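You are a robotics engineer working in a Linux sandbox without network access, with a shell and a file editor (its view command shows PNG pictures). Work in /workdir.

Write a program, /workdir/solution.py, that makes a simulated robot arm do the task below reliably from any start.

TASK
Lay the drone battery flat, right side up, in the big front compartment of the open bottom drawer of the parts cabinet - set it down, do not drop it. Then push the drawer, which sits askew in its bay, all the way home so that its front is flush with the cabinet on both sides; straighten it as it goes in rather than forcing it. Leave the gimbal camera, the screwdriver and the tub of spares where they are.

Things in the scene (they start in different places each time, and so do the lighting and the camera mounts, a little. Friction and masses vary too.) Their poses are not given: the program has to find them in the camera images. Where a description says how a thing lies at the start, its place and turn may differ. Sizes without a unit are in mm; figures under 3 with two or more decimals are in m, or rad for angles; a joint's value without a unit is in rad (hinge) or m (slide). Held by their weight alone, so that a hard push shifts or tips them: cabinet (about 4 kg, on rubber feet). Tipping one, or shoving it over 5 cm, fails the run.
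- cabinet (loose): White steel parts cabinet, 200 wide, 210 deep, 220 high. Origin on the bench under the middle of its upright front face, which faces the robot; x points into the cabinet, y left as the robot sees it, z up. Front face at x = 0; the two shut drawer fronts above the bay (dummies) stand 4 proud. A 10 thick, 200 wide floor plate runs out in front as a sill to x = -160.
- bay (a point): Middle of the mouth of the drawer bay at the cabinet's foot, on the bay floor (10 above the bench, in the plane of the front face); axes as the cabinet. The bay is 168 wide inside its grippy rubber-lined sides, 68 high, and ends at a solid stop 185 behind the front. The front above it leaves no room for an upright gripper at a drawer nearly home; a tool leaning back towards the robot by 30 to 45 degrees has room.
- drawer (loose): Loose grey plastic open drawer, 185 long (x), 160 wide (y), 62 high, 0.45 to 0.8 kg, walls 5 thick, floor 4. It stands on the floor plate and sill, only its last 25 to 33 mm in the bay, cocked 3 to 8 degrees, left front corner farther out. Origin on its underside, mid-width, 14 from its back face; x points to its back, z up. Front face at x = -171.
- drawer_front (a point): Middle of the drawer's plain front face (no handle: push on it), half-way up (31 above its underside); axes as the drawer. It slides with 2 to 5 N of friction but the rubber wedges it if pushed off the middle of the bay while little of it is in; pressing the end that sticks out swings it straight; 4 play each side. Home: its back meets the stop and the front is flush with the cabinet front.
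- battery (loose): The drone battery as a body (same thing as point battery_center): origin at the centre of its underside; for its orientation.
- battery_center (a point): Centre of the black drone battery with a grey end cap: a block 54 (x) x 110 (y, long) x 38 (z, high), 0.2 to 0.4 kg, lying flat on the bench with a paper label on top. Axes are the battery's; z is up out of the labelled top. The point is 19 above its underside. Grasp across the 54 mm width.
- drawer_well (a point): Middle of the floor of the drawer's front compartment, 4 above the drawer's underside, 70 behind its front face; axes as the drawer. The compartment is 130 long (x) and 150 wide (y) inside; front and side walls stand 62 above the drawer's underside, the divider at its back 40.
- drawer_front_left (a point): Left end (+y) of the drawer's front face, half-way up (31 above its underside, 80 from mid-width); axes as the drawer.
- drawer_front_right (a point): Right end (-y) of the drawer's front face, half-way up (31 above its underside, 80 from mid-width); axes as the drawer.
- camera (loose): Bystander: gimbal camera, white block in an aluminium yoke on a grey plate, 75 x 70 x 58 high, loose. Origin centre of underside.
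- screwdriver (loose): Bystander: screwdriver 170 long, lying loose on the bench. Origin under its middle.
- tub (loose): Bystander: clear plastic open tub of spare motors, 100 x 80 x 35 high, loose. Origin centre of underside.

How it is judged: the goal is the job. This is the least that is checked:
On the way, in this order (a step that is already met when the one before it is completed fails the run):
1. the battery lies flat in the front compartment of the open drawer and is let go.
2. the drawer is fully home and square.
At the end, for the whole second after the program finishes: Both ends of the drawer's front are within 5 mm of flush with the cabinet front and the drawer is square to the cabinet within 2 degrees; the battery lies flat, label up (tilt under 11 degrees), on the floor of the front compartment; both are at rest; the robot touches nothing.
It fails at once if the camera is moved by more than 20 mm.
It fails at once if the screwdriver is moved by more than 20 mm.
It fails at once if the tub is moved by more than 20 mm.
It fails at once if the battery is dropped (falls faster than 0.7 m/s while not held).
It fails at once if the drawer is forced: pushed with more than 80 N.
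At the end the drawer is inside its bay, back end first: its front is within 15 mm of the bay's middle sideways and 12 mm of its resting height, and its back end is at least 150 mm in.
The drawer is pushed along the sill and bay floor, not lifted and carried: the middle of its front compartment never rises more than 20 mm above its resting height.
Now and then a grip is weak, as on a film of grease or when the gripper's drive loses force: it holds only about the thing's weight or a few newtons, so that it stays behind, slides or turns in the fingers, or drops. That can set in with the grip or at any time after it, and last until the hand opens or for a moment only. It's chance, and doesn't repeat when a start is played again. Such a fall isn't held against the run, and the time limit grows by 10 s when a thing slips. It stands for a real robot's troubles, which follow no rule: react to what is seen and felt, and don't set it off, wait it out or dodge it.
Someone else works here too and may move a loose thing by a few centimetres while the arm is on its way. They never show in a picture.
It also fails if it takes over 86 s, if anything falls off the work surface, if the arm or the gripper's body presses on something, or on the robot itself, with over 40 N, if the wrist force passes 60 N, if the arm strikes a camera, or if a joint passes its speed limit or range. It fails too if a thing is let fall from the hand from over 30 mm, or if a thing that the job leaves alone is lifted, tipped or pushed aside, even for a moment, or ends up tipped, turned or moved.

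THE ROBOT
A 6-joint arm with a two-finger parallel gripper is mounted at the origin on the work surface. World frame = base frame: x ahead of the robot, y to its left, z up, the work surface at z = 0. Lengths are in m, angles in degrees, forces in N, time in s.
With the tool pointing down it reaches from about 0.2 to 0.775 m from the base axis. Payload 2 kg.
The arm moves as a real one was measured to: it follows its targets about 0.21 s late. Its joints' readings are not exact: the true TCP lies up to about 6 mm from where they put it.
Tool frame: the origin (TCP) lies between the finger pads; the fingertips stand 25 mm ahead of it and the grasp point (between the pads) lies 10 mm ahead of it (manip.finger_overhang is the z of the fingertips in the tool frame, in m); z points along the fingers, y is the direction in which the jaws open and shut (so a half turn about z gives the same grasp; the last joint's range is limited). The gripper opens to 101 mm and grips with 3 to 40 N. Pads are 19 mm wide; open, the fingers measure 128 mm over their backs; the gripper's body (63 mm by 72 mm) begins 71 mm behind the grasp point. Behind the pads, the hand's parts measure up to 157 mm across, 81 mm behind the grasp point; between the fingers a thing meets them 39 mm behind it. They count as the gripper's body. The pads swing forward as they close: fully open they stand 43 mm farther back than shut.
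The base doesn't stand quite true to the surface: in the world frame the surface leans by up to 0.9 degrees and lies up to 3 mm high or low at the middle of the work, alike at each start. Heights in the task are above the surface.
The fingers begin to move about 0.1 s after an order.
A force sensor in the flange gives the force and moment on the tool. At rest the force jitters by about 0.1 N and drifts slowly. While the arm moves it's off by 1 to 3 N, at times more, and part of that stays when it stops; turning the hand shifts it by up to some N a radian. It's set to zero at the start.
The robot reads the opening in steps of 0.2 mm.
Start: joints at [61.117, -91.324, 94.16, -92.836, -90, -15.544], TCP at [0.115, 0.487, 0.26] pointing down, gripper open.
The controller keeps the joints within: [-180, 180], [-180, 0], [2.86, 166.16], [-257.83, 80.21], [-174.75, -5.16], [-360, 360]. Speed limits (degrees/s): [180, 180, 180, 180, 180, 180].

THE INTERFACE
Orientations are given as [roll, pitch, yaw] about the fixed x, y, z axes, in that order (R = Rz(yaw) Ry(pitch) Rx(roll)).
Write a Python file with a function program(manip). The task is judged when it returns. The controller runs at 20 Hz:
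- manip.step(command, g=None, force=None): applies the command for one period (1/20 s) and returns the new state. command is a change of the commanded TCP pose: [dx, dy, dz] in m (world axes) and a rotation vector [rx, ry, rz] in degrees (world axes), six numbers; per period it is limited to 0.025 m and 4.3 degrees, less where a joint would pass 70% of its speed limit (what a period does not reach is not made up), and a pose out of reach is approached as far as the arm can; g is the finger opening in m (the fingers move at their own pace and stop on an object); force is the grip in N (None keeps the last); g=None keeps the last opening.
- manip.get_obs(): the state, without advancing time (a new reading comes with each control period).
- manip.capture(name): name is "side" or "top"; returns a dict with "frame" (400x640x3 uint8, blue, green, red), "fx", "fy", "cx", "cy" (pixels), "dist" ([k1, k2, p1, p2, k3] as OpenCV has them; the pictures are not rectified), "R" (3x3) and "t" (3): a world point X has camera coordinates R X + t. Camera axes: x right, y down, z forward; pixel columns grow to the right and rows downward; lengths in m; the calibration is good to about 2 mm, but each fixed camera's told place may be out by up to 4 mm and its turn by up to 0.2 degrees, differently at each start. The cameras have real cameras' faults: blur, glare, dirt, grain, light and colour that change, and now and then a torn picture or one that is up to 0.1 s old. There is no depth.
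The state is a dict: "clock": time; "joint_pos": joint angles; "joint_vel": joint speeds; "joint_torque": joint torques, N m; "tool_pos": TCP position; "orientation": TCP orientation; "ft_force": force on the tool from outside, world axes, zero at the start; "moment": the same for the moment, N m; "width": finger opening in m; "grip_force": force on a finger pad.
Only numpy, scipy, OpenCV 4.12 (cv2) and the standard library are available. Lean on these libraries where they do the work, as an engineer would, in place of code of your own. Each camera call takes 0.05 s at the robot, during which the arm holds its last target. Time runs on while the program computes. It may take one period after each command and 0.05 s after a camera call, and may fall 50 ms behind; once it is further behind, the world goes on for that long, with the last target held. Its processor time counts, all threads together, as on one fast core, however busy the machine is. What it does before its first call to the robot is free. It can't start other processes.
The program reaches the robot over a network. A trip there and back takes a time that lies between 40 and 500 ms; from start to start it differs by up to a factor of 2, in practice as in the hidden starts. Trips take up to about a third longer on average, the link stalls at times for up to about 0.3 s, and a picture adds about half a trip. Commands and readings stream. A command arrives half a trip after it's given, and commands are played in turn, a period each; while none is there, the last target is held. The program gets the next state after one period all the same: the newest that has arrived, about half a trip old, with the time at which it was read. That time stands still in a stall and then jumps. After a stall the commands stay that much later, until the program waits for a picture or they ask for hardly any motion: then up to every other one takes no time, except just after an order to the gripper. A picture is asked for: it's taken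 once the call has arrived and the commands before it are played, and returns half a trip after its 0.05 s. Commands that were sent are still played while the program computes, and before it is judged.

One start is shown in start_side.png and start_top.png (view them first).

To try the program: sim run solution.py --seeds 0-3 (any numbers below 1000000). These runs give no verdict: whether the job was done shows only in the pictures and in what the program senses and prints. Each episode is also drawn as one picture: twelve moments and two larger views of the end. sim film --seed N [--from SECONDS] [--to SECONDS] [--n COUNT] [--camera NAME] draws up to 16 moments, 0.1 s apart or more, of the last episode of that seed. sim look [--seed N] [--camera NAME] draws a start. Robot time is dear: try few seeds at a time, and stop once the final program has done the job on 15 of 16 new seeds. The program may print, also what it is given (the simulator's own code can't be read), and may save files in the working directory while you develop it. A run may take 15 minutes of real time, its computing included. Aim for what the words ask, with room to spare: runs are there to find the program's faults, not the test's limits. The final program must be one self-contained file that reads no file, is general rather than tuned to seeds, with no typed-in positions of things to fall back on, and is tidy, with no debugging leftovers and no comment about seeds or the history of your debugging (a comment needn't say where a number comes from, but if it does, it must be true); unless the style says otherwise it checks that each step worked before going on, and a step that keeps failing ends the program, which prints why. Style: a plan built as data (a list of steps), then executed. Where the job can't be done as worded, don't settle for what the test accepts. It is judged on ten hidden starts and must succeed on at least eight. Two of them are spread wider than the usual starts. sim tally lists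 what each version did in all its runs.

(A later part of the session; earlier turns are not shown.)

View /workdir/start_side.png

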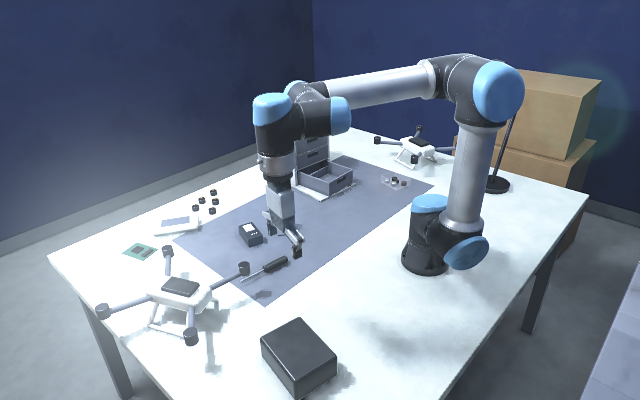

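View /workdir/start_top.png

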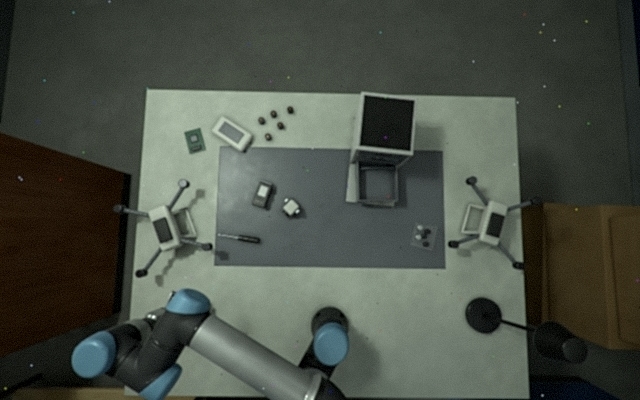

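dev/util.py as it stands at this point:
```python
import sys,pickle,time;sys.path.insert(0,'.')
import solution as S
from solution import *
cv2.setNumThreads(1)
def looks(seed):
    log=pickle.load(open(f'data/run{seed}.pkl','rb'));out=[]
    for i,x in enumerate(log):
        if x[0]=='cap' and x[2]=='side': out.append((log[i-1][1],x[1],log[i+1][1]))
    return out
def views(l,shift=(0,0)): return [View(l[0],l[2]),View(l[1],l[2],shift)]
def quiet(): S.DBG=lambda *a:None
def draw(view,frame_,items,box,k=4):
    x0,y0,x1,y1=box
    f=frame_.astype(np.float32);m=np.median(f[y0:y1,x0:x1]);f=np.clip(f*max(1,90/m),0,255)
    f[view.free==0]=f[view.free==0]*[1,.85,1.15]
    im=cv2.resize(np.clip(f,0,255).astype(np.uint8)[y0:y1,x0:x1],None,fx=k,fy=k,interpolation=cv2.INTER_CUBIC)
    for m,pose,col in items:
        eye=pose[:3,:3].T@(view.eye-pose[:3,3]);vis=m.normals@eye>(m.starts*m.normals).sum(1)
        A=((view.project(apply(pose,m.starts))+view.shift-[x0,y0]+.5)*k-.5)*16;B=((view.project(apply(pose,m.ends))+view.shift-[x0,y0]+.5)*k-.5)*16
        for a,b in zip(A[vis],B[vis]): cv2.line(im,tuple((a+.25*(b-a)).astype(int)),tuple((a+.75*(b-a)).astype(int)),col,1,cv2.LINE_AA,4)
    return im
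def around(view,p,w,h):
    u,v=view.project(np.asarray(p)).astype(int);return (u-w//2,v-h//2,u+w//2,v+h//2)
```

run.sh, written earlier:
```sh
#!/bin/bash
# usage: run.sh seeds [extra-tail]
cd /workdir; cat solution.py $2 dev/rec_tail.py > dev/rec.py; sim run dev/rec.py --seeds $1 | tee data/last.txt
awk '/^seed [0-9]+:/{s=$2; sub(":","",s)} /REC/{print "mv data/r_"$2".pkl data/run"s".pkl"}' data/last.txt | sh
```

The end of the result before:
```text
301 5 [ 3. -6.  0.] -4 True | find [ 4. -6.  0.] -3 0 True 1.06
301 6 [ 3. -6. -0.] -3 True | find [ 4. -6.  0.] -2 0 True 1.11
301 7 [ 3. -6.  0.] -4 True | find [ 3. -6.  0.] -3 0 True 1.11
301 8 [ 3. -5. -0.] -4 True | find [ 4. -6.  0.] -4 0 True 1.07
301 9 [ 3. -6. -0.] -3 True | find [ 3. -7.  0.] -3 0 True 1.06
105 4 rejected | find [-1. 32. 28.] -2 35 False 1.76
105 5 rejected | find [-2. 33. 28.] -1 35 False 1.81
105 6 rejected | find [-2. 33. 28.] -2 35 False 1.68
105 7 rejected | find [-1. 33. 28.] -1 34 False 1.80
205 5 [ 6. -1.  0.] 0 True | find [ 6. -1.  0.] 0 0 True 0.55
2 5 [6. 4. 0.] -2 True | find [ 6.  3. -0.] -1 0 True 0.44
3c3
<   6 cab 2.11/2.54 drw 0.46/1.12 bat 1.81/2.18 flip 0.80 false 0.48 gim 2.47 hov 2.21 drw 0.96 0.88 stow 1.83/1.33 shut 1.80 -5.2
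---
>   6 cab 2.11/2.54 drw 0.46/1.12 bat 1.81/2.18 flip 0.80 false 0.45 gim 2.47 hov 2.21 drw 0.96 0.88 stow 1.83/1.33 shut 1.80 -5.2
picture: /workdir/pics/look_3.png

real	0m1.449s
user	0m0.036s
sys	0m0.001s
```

```bash
cd /workdir && mkdir -p data/looks && for s in $(seq 500 547); do for c in top side; do p=$(sim look --seed $s --camera $c | awk '{print $2}'); mv $p data/looks/${s}_$c.png; done; done; python3 - <<'E'
import cv2,numpy as np
print(cv2.imread('data/looks/500_top.png').shape)
for c in ('top','side'):
    T=[]
    for s in range(500,548):
        f=cv2.imread(f'data/looks/{s}_{c}.png');f=cv2.resize(f,(640,400),interpolation=cv2.INTER_AREA)
        f=f[70:290,150:480] if c=='top' else f[110:330,130:460]
        T.append(cv2.putText(f.copy(),str(s),(3,15),0,.5,(0,0,255),2))
    cv2.imwrite(f'pics/m_{c}.png',np.vstack([np.hstack(T[i:i+6]) for i in range(0,48,6)]))
E
```

View /workdir/pics/m_top.png

View /workdir/pics/m_side.png

```text
(400, 640, 3)
```

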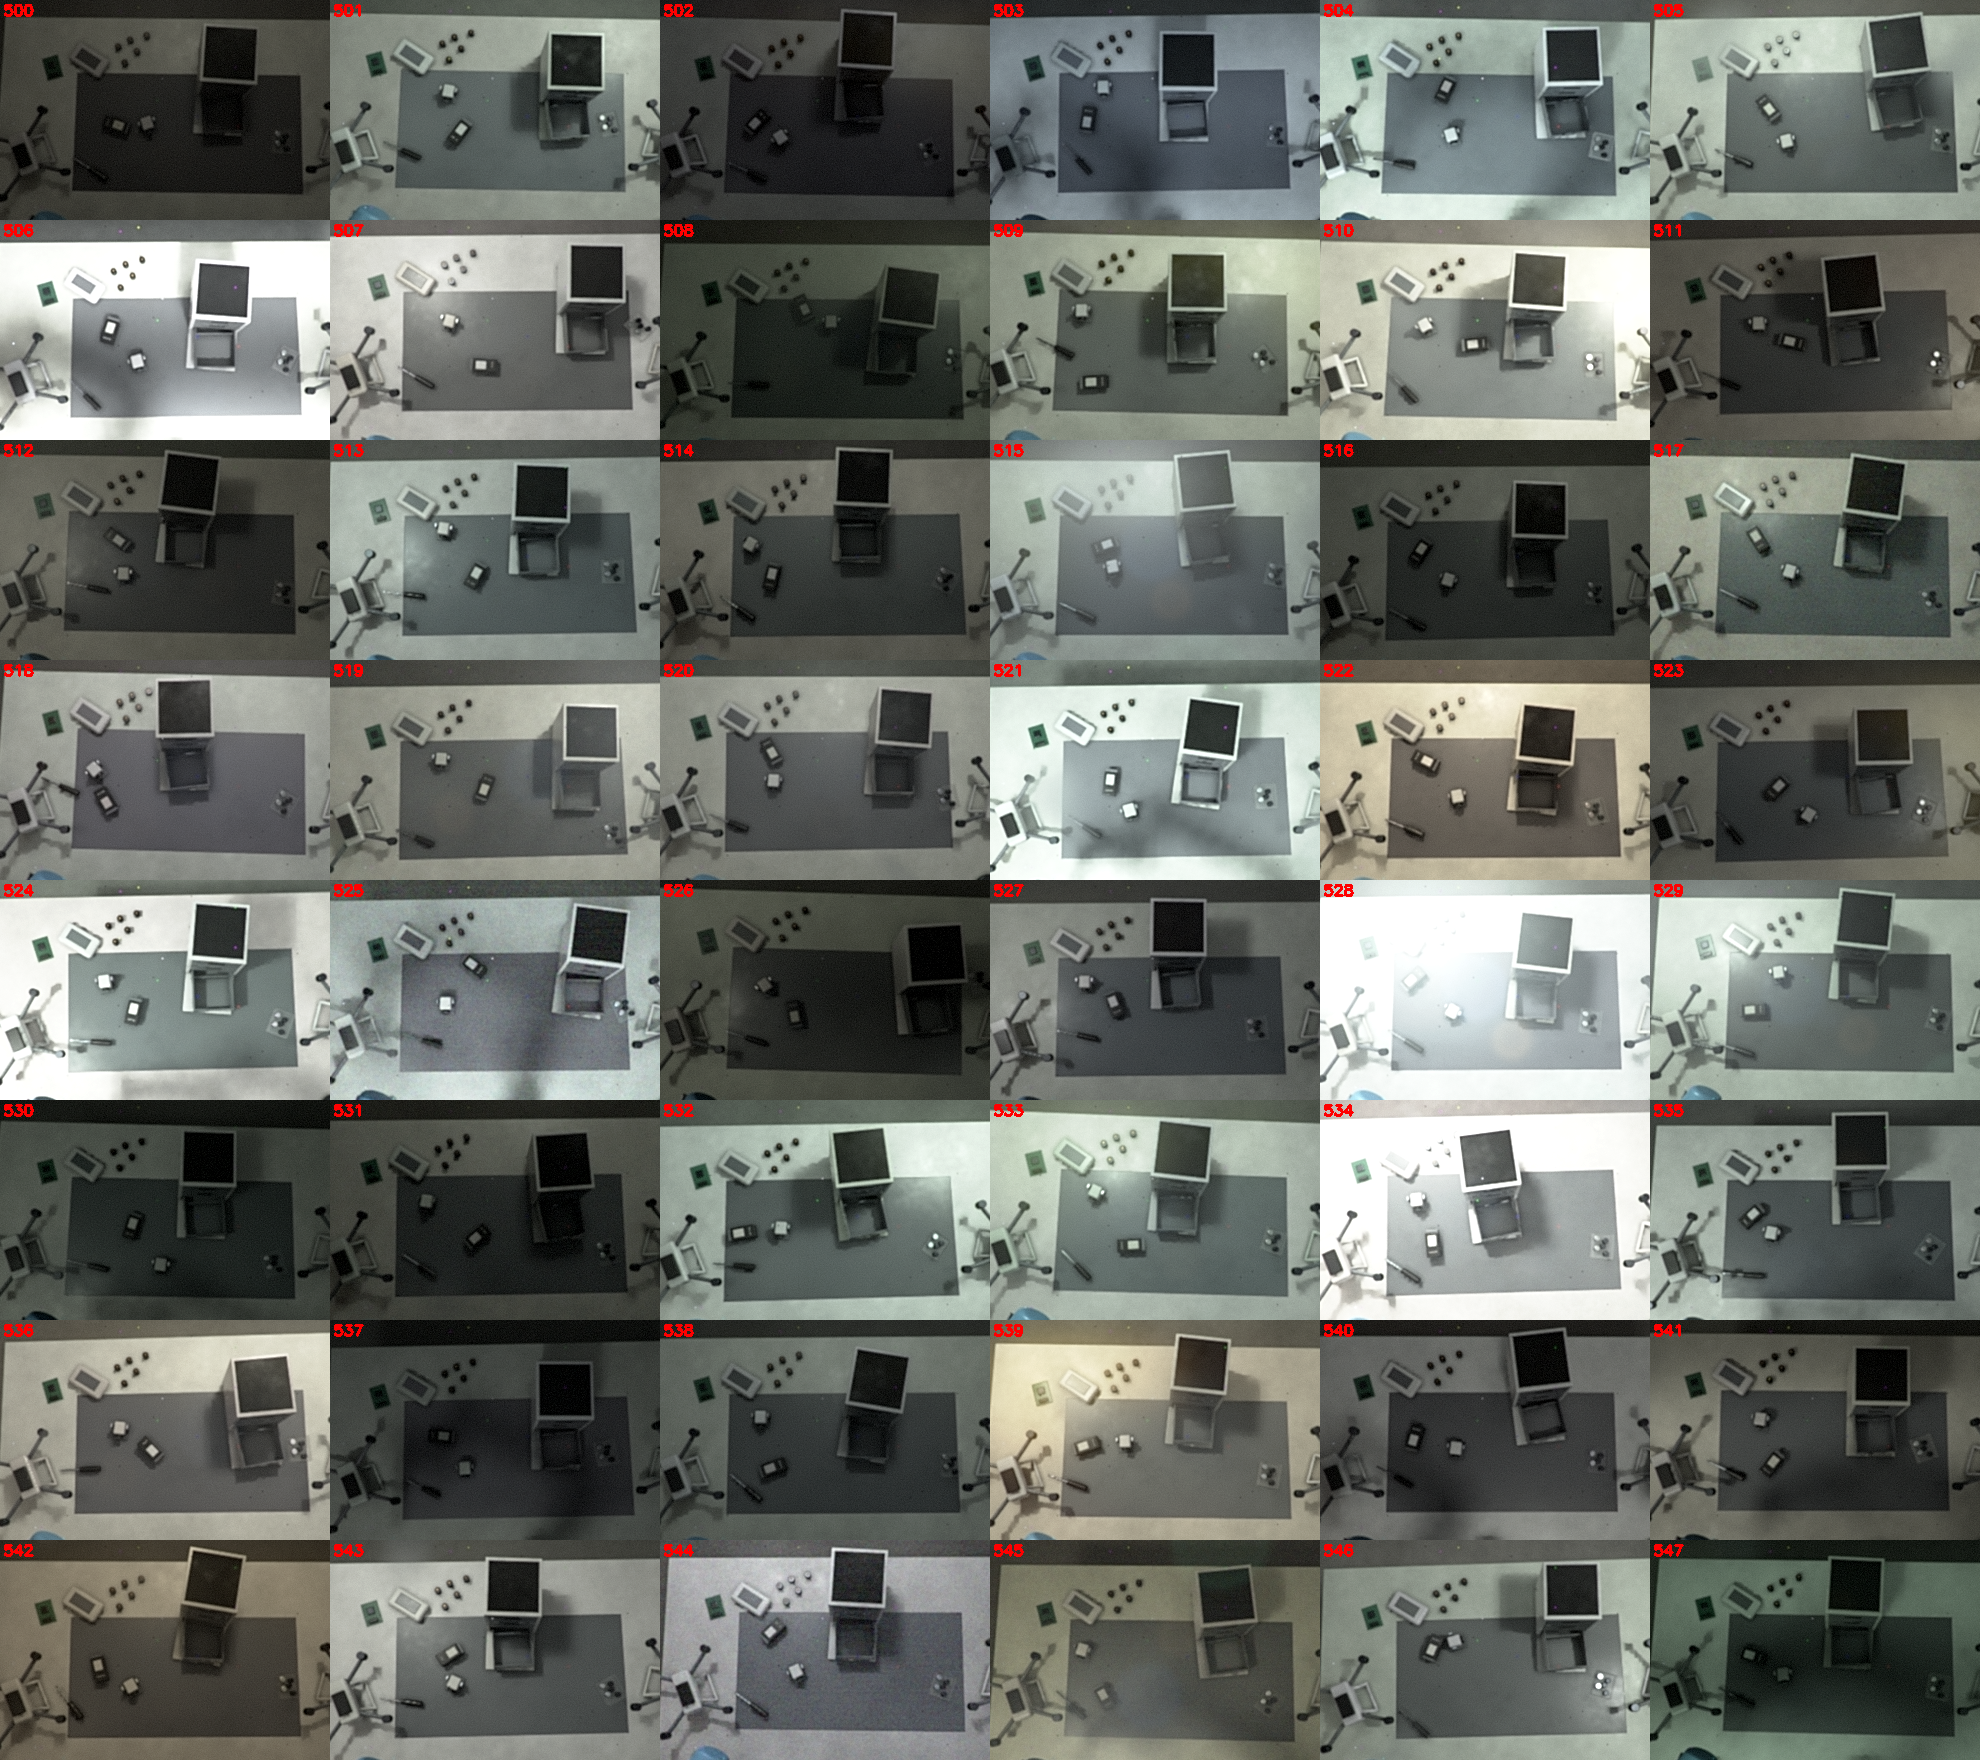

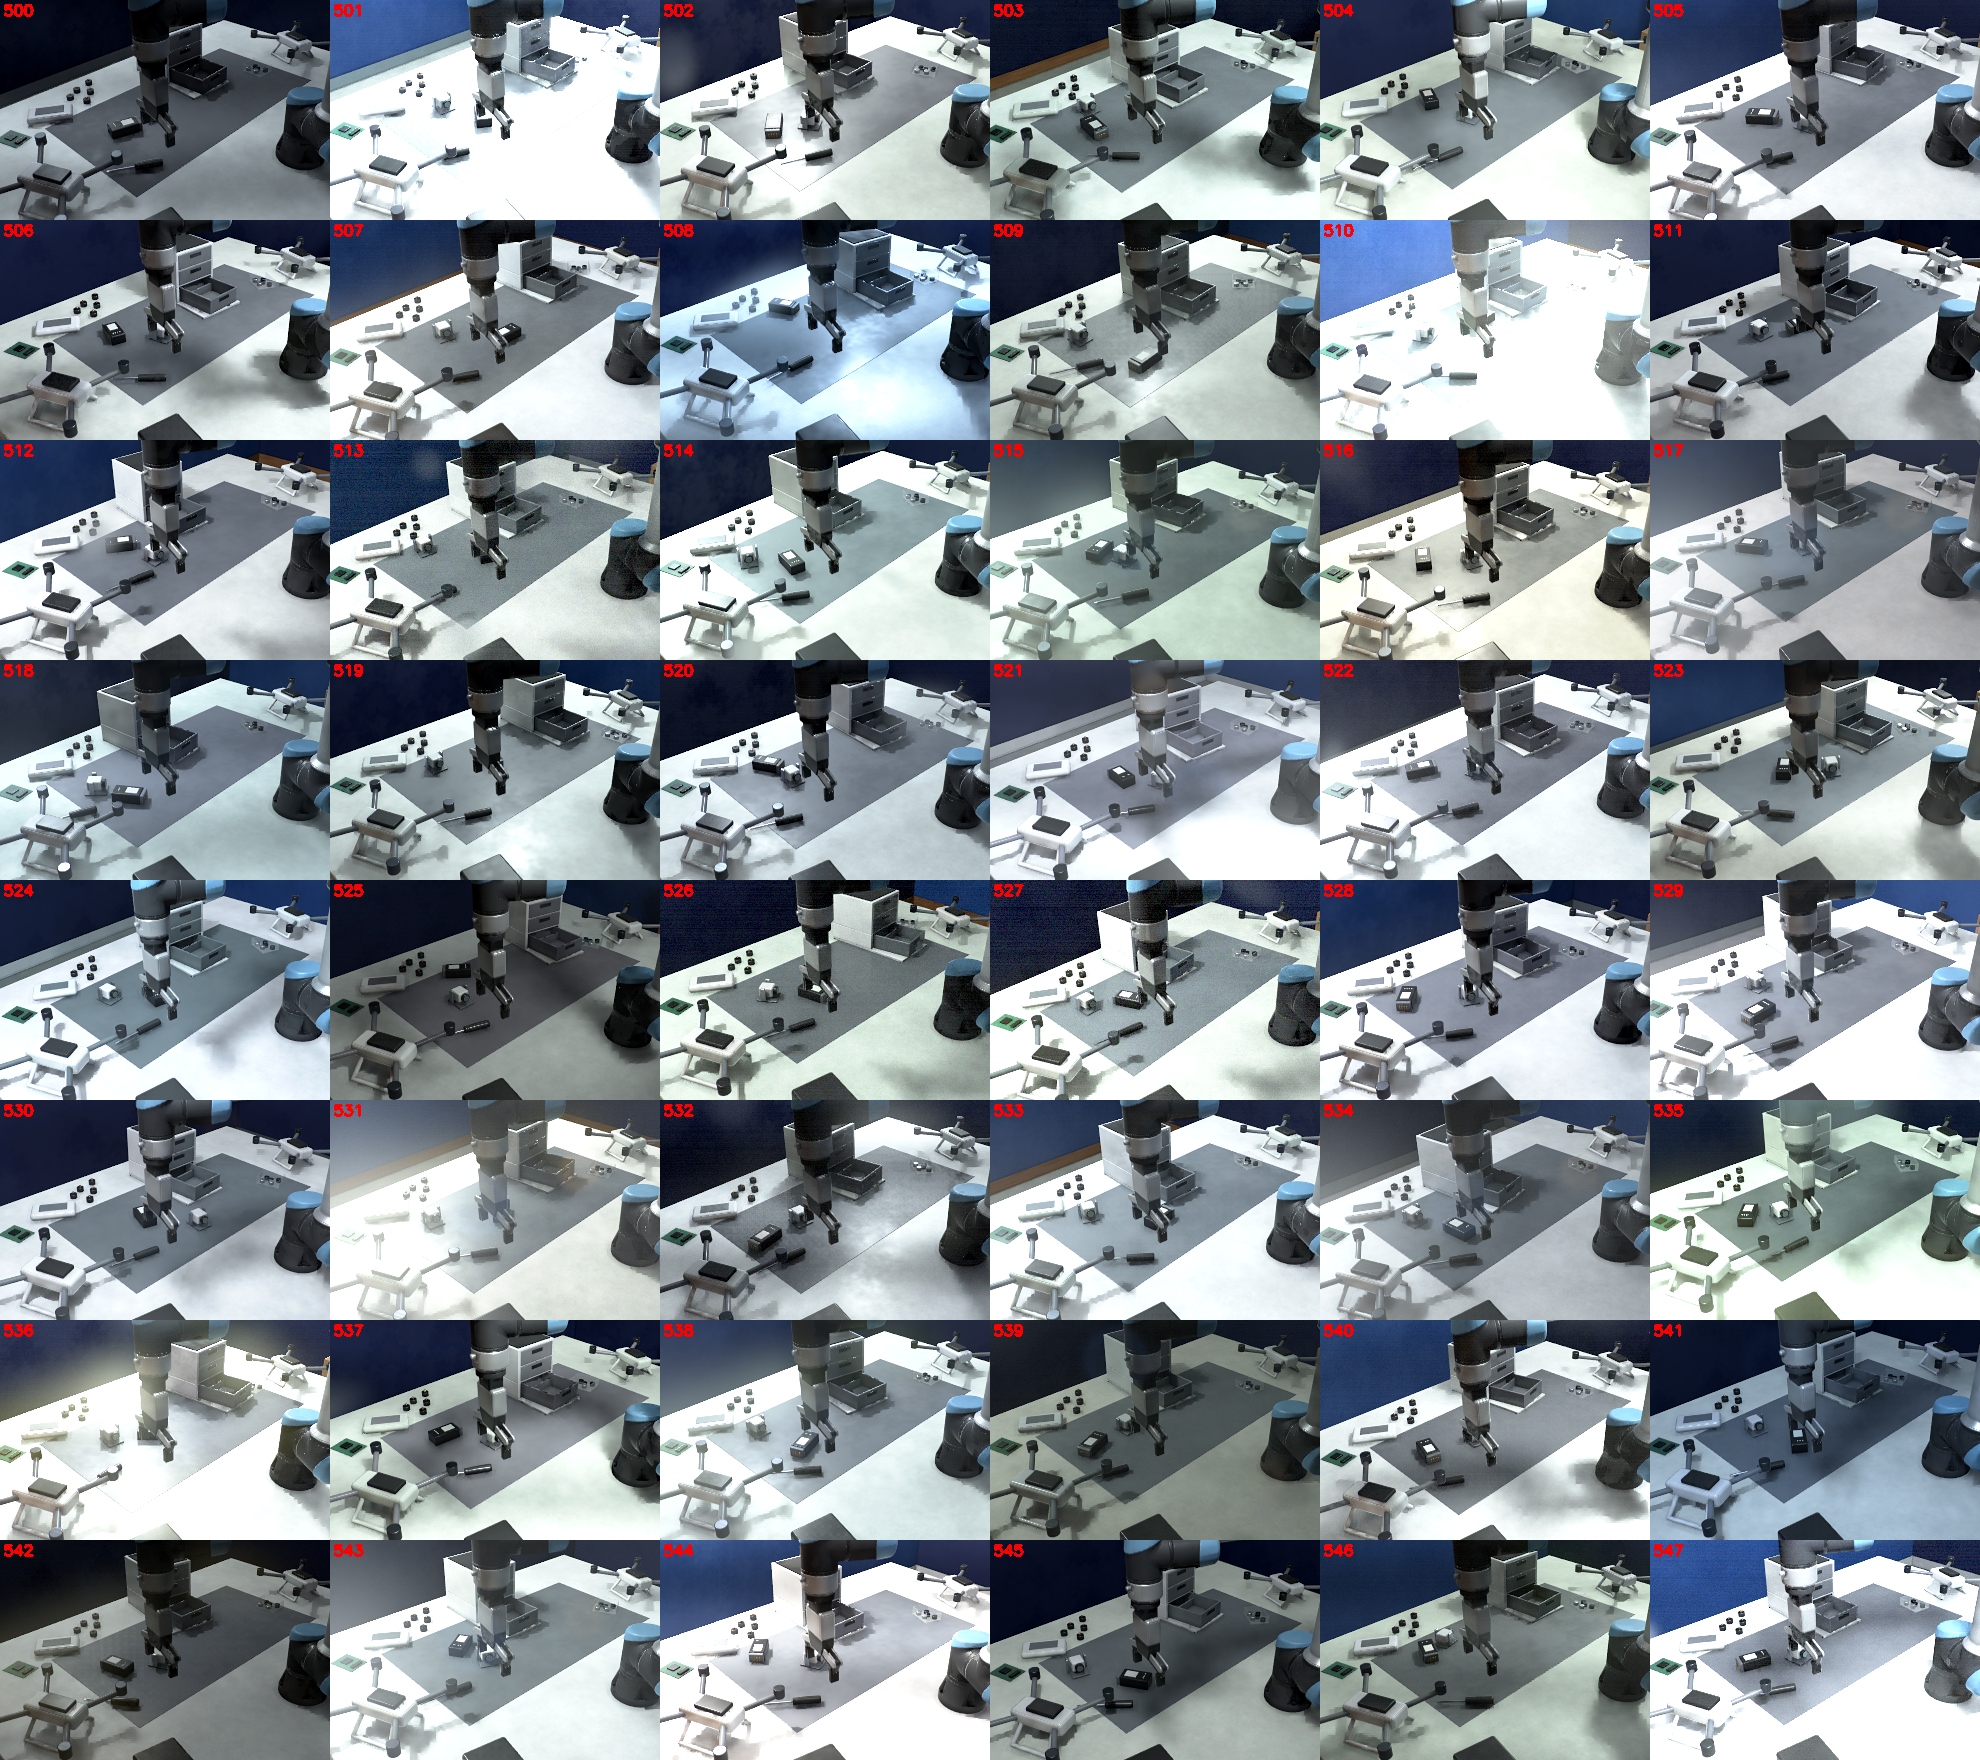

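```bash
cd /workdir && dev/run.sh 502,510,528,531 2>&1 | tail -120
```

```text
seed 502: ran (30.48 s, 4.81 s of it while the program computed)
  peaks (forces smoothed over 0.04 s; joint_speed as a share of its limit): {'wrist_N': 1.56, 'joint_speed': 0.54}; upsets: ['battery was moved 20 mm at 5.6 s']
  printed:
      0.0 s: survey
      3.0 s: reach over the battery
             failed: the battery is not lying where it should
      9.9 s: survey
     13.0 s: reach over the battery
             failed: the battery is not lying where it should
     19.4 s: survey
     22.4 s: reach over the battery
             failed: the battery is not lying where it should
    Giving up: 'reach over the battery' failed 3 times; the battery is not lying where it should.
    REC 16597
seed 510: ran (50.44 s, 2.48 s of it while the program computed)
  peaks (forces smoothed over 0.04 s; joint_speed as a share of its limit): {'wrist_N': 27.07, 'joint_speed': 0.59}
  printed:
      0.0 s: survey
      3.1 s: reach over the battery
      7.0 s: grip it
     10.0 s: lift it
     12.6 s: carry it to the drawer
     15.7 s: set it down
     22.9 s: check how it lies
             the battery lies (-0, -7) mm from the middle of the compartment
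     26.8 s: touch the drawer
     31.0 s: straighten it
     34.5 s: push it home
     44.7 s: check that it is flush
             the front stands out -2 mm
    Done: the battery lies in the drawer and the drawer is home.
    REC 22302
seed 528: ran (46.22 s, 2.17 s of it while the program computed)
  peaks (forces smoothed over 0.04 s; joint_speed as a share of its limit): {'wrist_N': 21.61, 'joint_speed': 0.54}
  printed:
      0.0 s: survey
      2.6 s: reach over the battery
      6.7 s: grip it
      9.2 s: lift it
     11.2 s: carry it to the drawer
     15.6 s: set it down
     22.3 s: check how it lies
             the battery lies (3, 2) mm from the middle of the compartment
     25.7 s: touch the drawer
     29.0 s: straighten it
     31.7 s: push it home
     41.2 s: check that it is flush
             the front stands out 2 mm
    Done: the battery lies in the drawer and the drawer is home.
    REC 50915
seed 531: ran (49.0 s, 2.14 s of it while the program computed)
  peaks (forces smoothed over 0.04 s; joint_speed as a share of its limit): {'wrist_N': 21.59, 'joint_speed': 0.52}
  printed:
      0.0 s: survey
      3.0 s: reach over the battery
      6.5 s: grip it
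      9.4 s: lift it
     11.8 s: carry it to the drawer
     15.4 s: set it down
     22.2 s: check how it lies
             the battery lies (4, -4) mm from the middle of the compartment
     26.0 s: touch the drawer
     29.6 s: straighten it
     32.1 s: push it home
     43.4 s: check that it is flush
             the front stands out 1 mm
    Done: the battery lies in the drawer and the drawer is home.
    REC 33265
seed 502 drawn, picture: /workdir/pics/film_62_502.png
seed 510 drawn, picture: /workdir/pics/film_62_510.png
seed 528 drawn, picture: /workdir/pics/film_62_528.png
seed 531 drawn, picture: /workdir/pics/film_62_531.png
4 run
```

```bash
cd /workdir && cat > dev/t19.py <<'E'
from util import *
def q(ms,p): return '/'.join('%.2f(%d)'%(quality([m],p),m(p[None])[1,0]) for m in ms)+' all %.2f'%quality(ms,p)
seed=int(sys.argv[1]);L=looks(seed);s=Scene();T=[]
for k in map(int,sys.argv[2:]):
    if k==0 or L[k][2]['tool_pos'][2]>.28:
        vs=views(L[k]);s.find_cabinet(vs);s.track_drawer(vs);s.find_battery(vs)
    else: vs=views(L[k],s.battery_shift)
    items=[[],[]]
    for sh,col in ((BATTERY,(0,255,0)),(GLOSSY_BATTERY,(0,0,255))):
        ms=s.matches(sh,vs,s.battery);p=relocate(ms,s.battery,.066,30*DEG)
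        print(k,np.round(relative(s.battery,p)[:3,3]*1e3),round(yaw_of(relative(s.battery,p))/DEG),q(ms,p))
        for i in (0,1):items[i].append((ms[i],p,col))
    row=[]
    for v,f,it in zip(vs,L[k],items):
        box=around(v,s.battery[:3,3],110,80)
        row+=[draw(v,f['frame'],[],box,4),draw(v,f['frame'],it,box,4)]
    T.append(np.hstack(row))
cv2.imwrite('pics/a.png',np.vstack(T))
E
python3 dev/t19.py 502 0 1 3 4
```

View /workdir/pics/a.png

```text
0 [0. 0. 0.] 0 1.76(214)/1.04(257) all 1.37
0 [-2.  1.  0.] -2 1.72(214)/1.18(258) all 1.42
1 [16. 14.  0.] -1 0.00(0)/0.92(254) all 0.92
1 [13. 17.  0.] -3 0.00(0)/1.14(254) all 1.14
3 [-0.  0.  0.] 0 1.79(214)/0.87(254) all 1.29
3 [-2.  2. -0.] -1 1.71(214)/1.06(254) all 1.36
4 [-0.  0.  0.] 1 0.03(1)/0.98(254) all 0.99
4 [-4.  3.  0.] -2 0.06(3)/1.17(255) all 1.18
```

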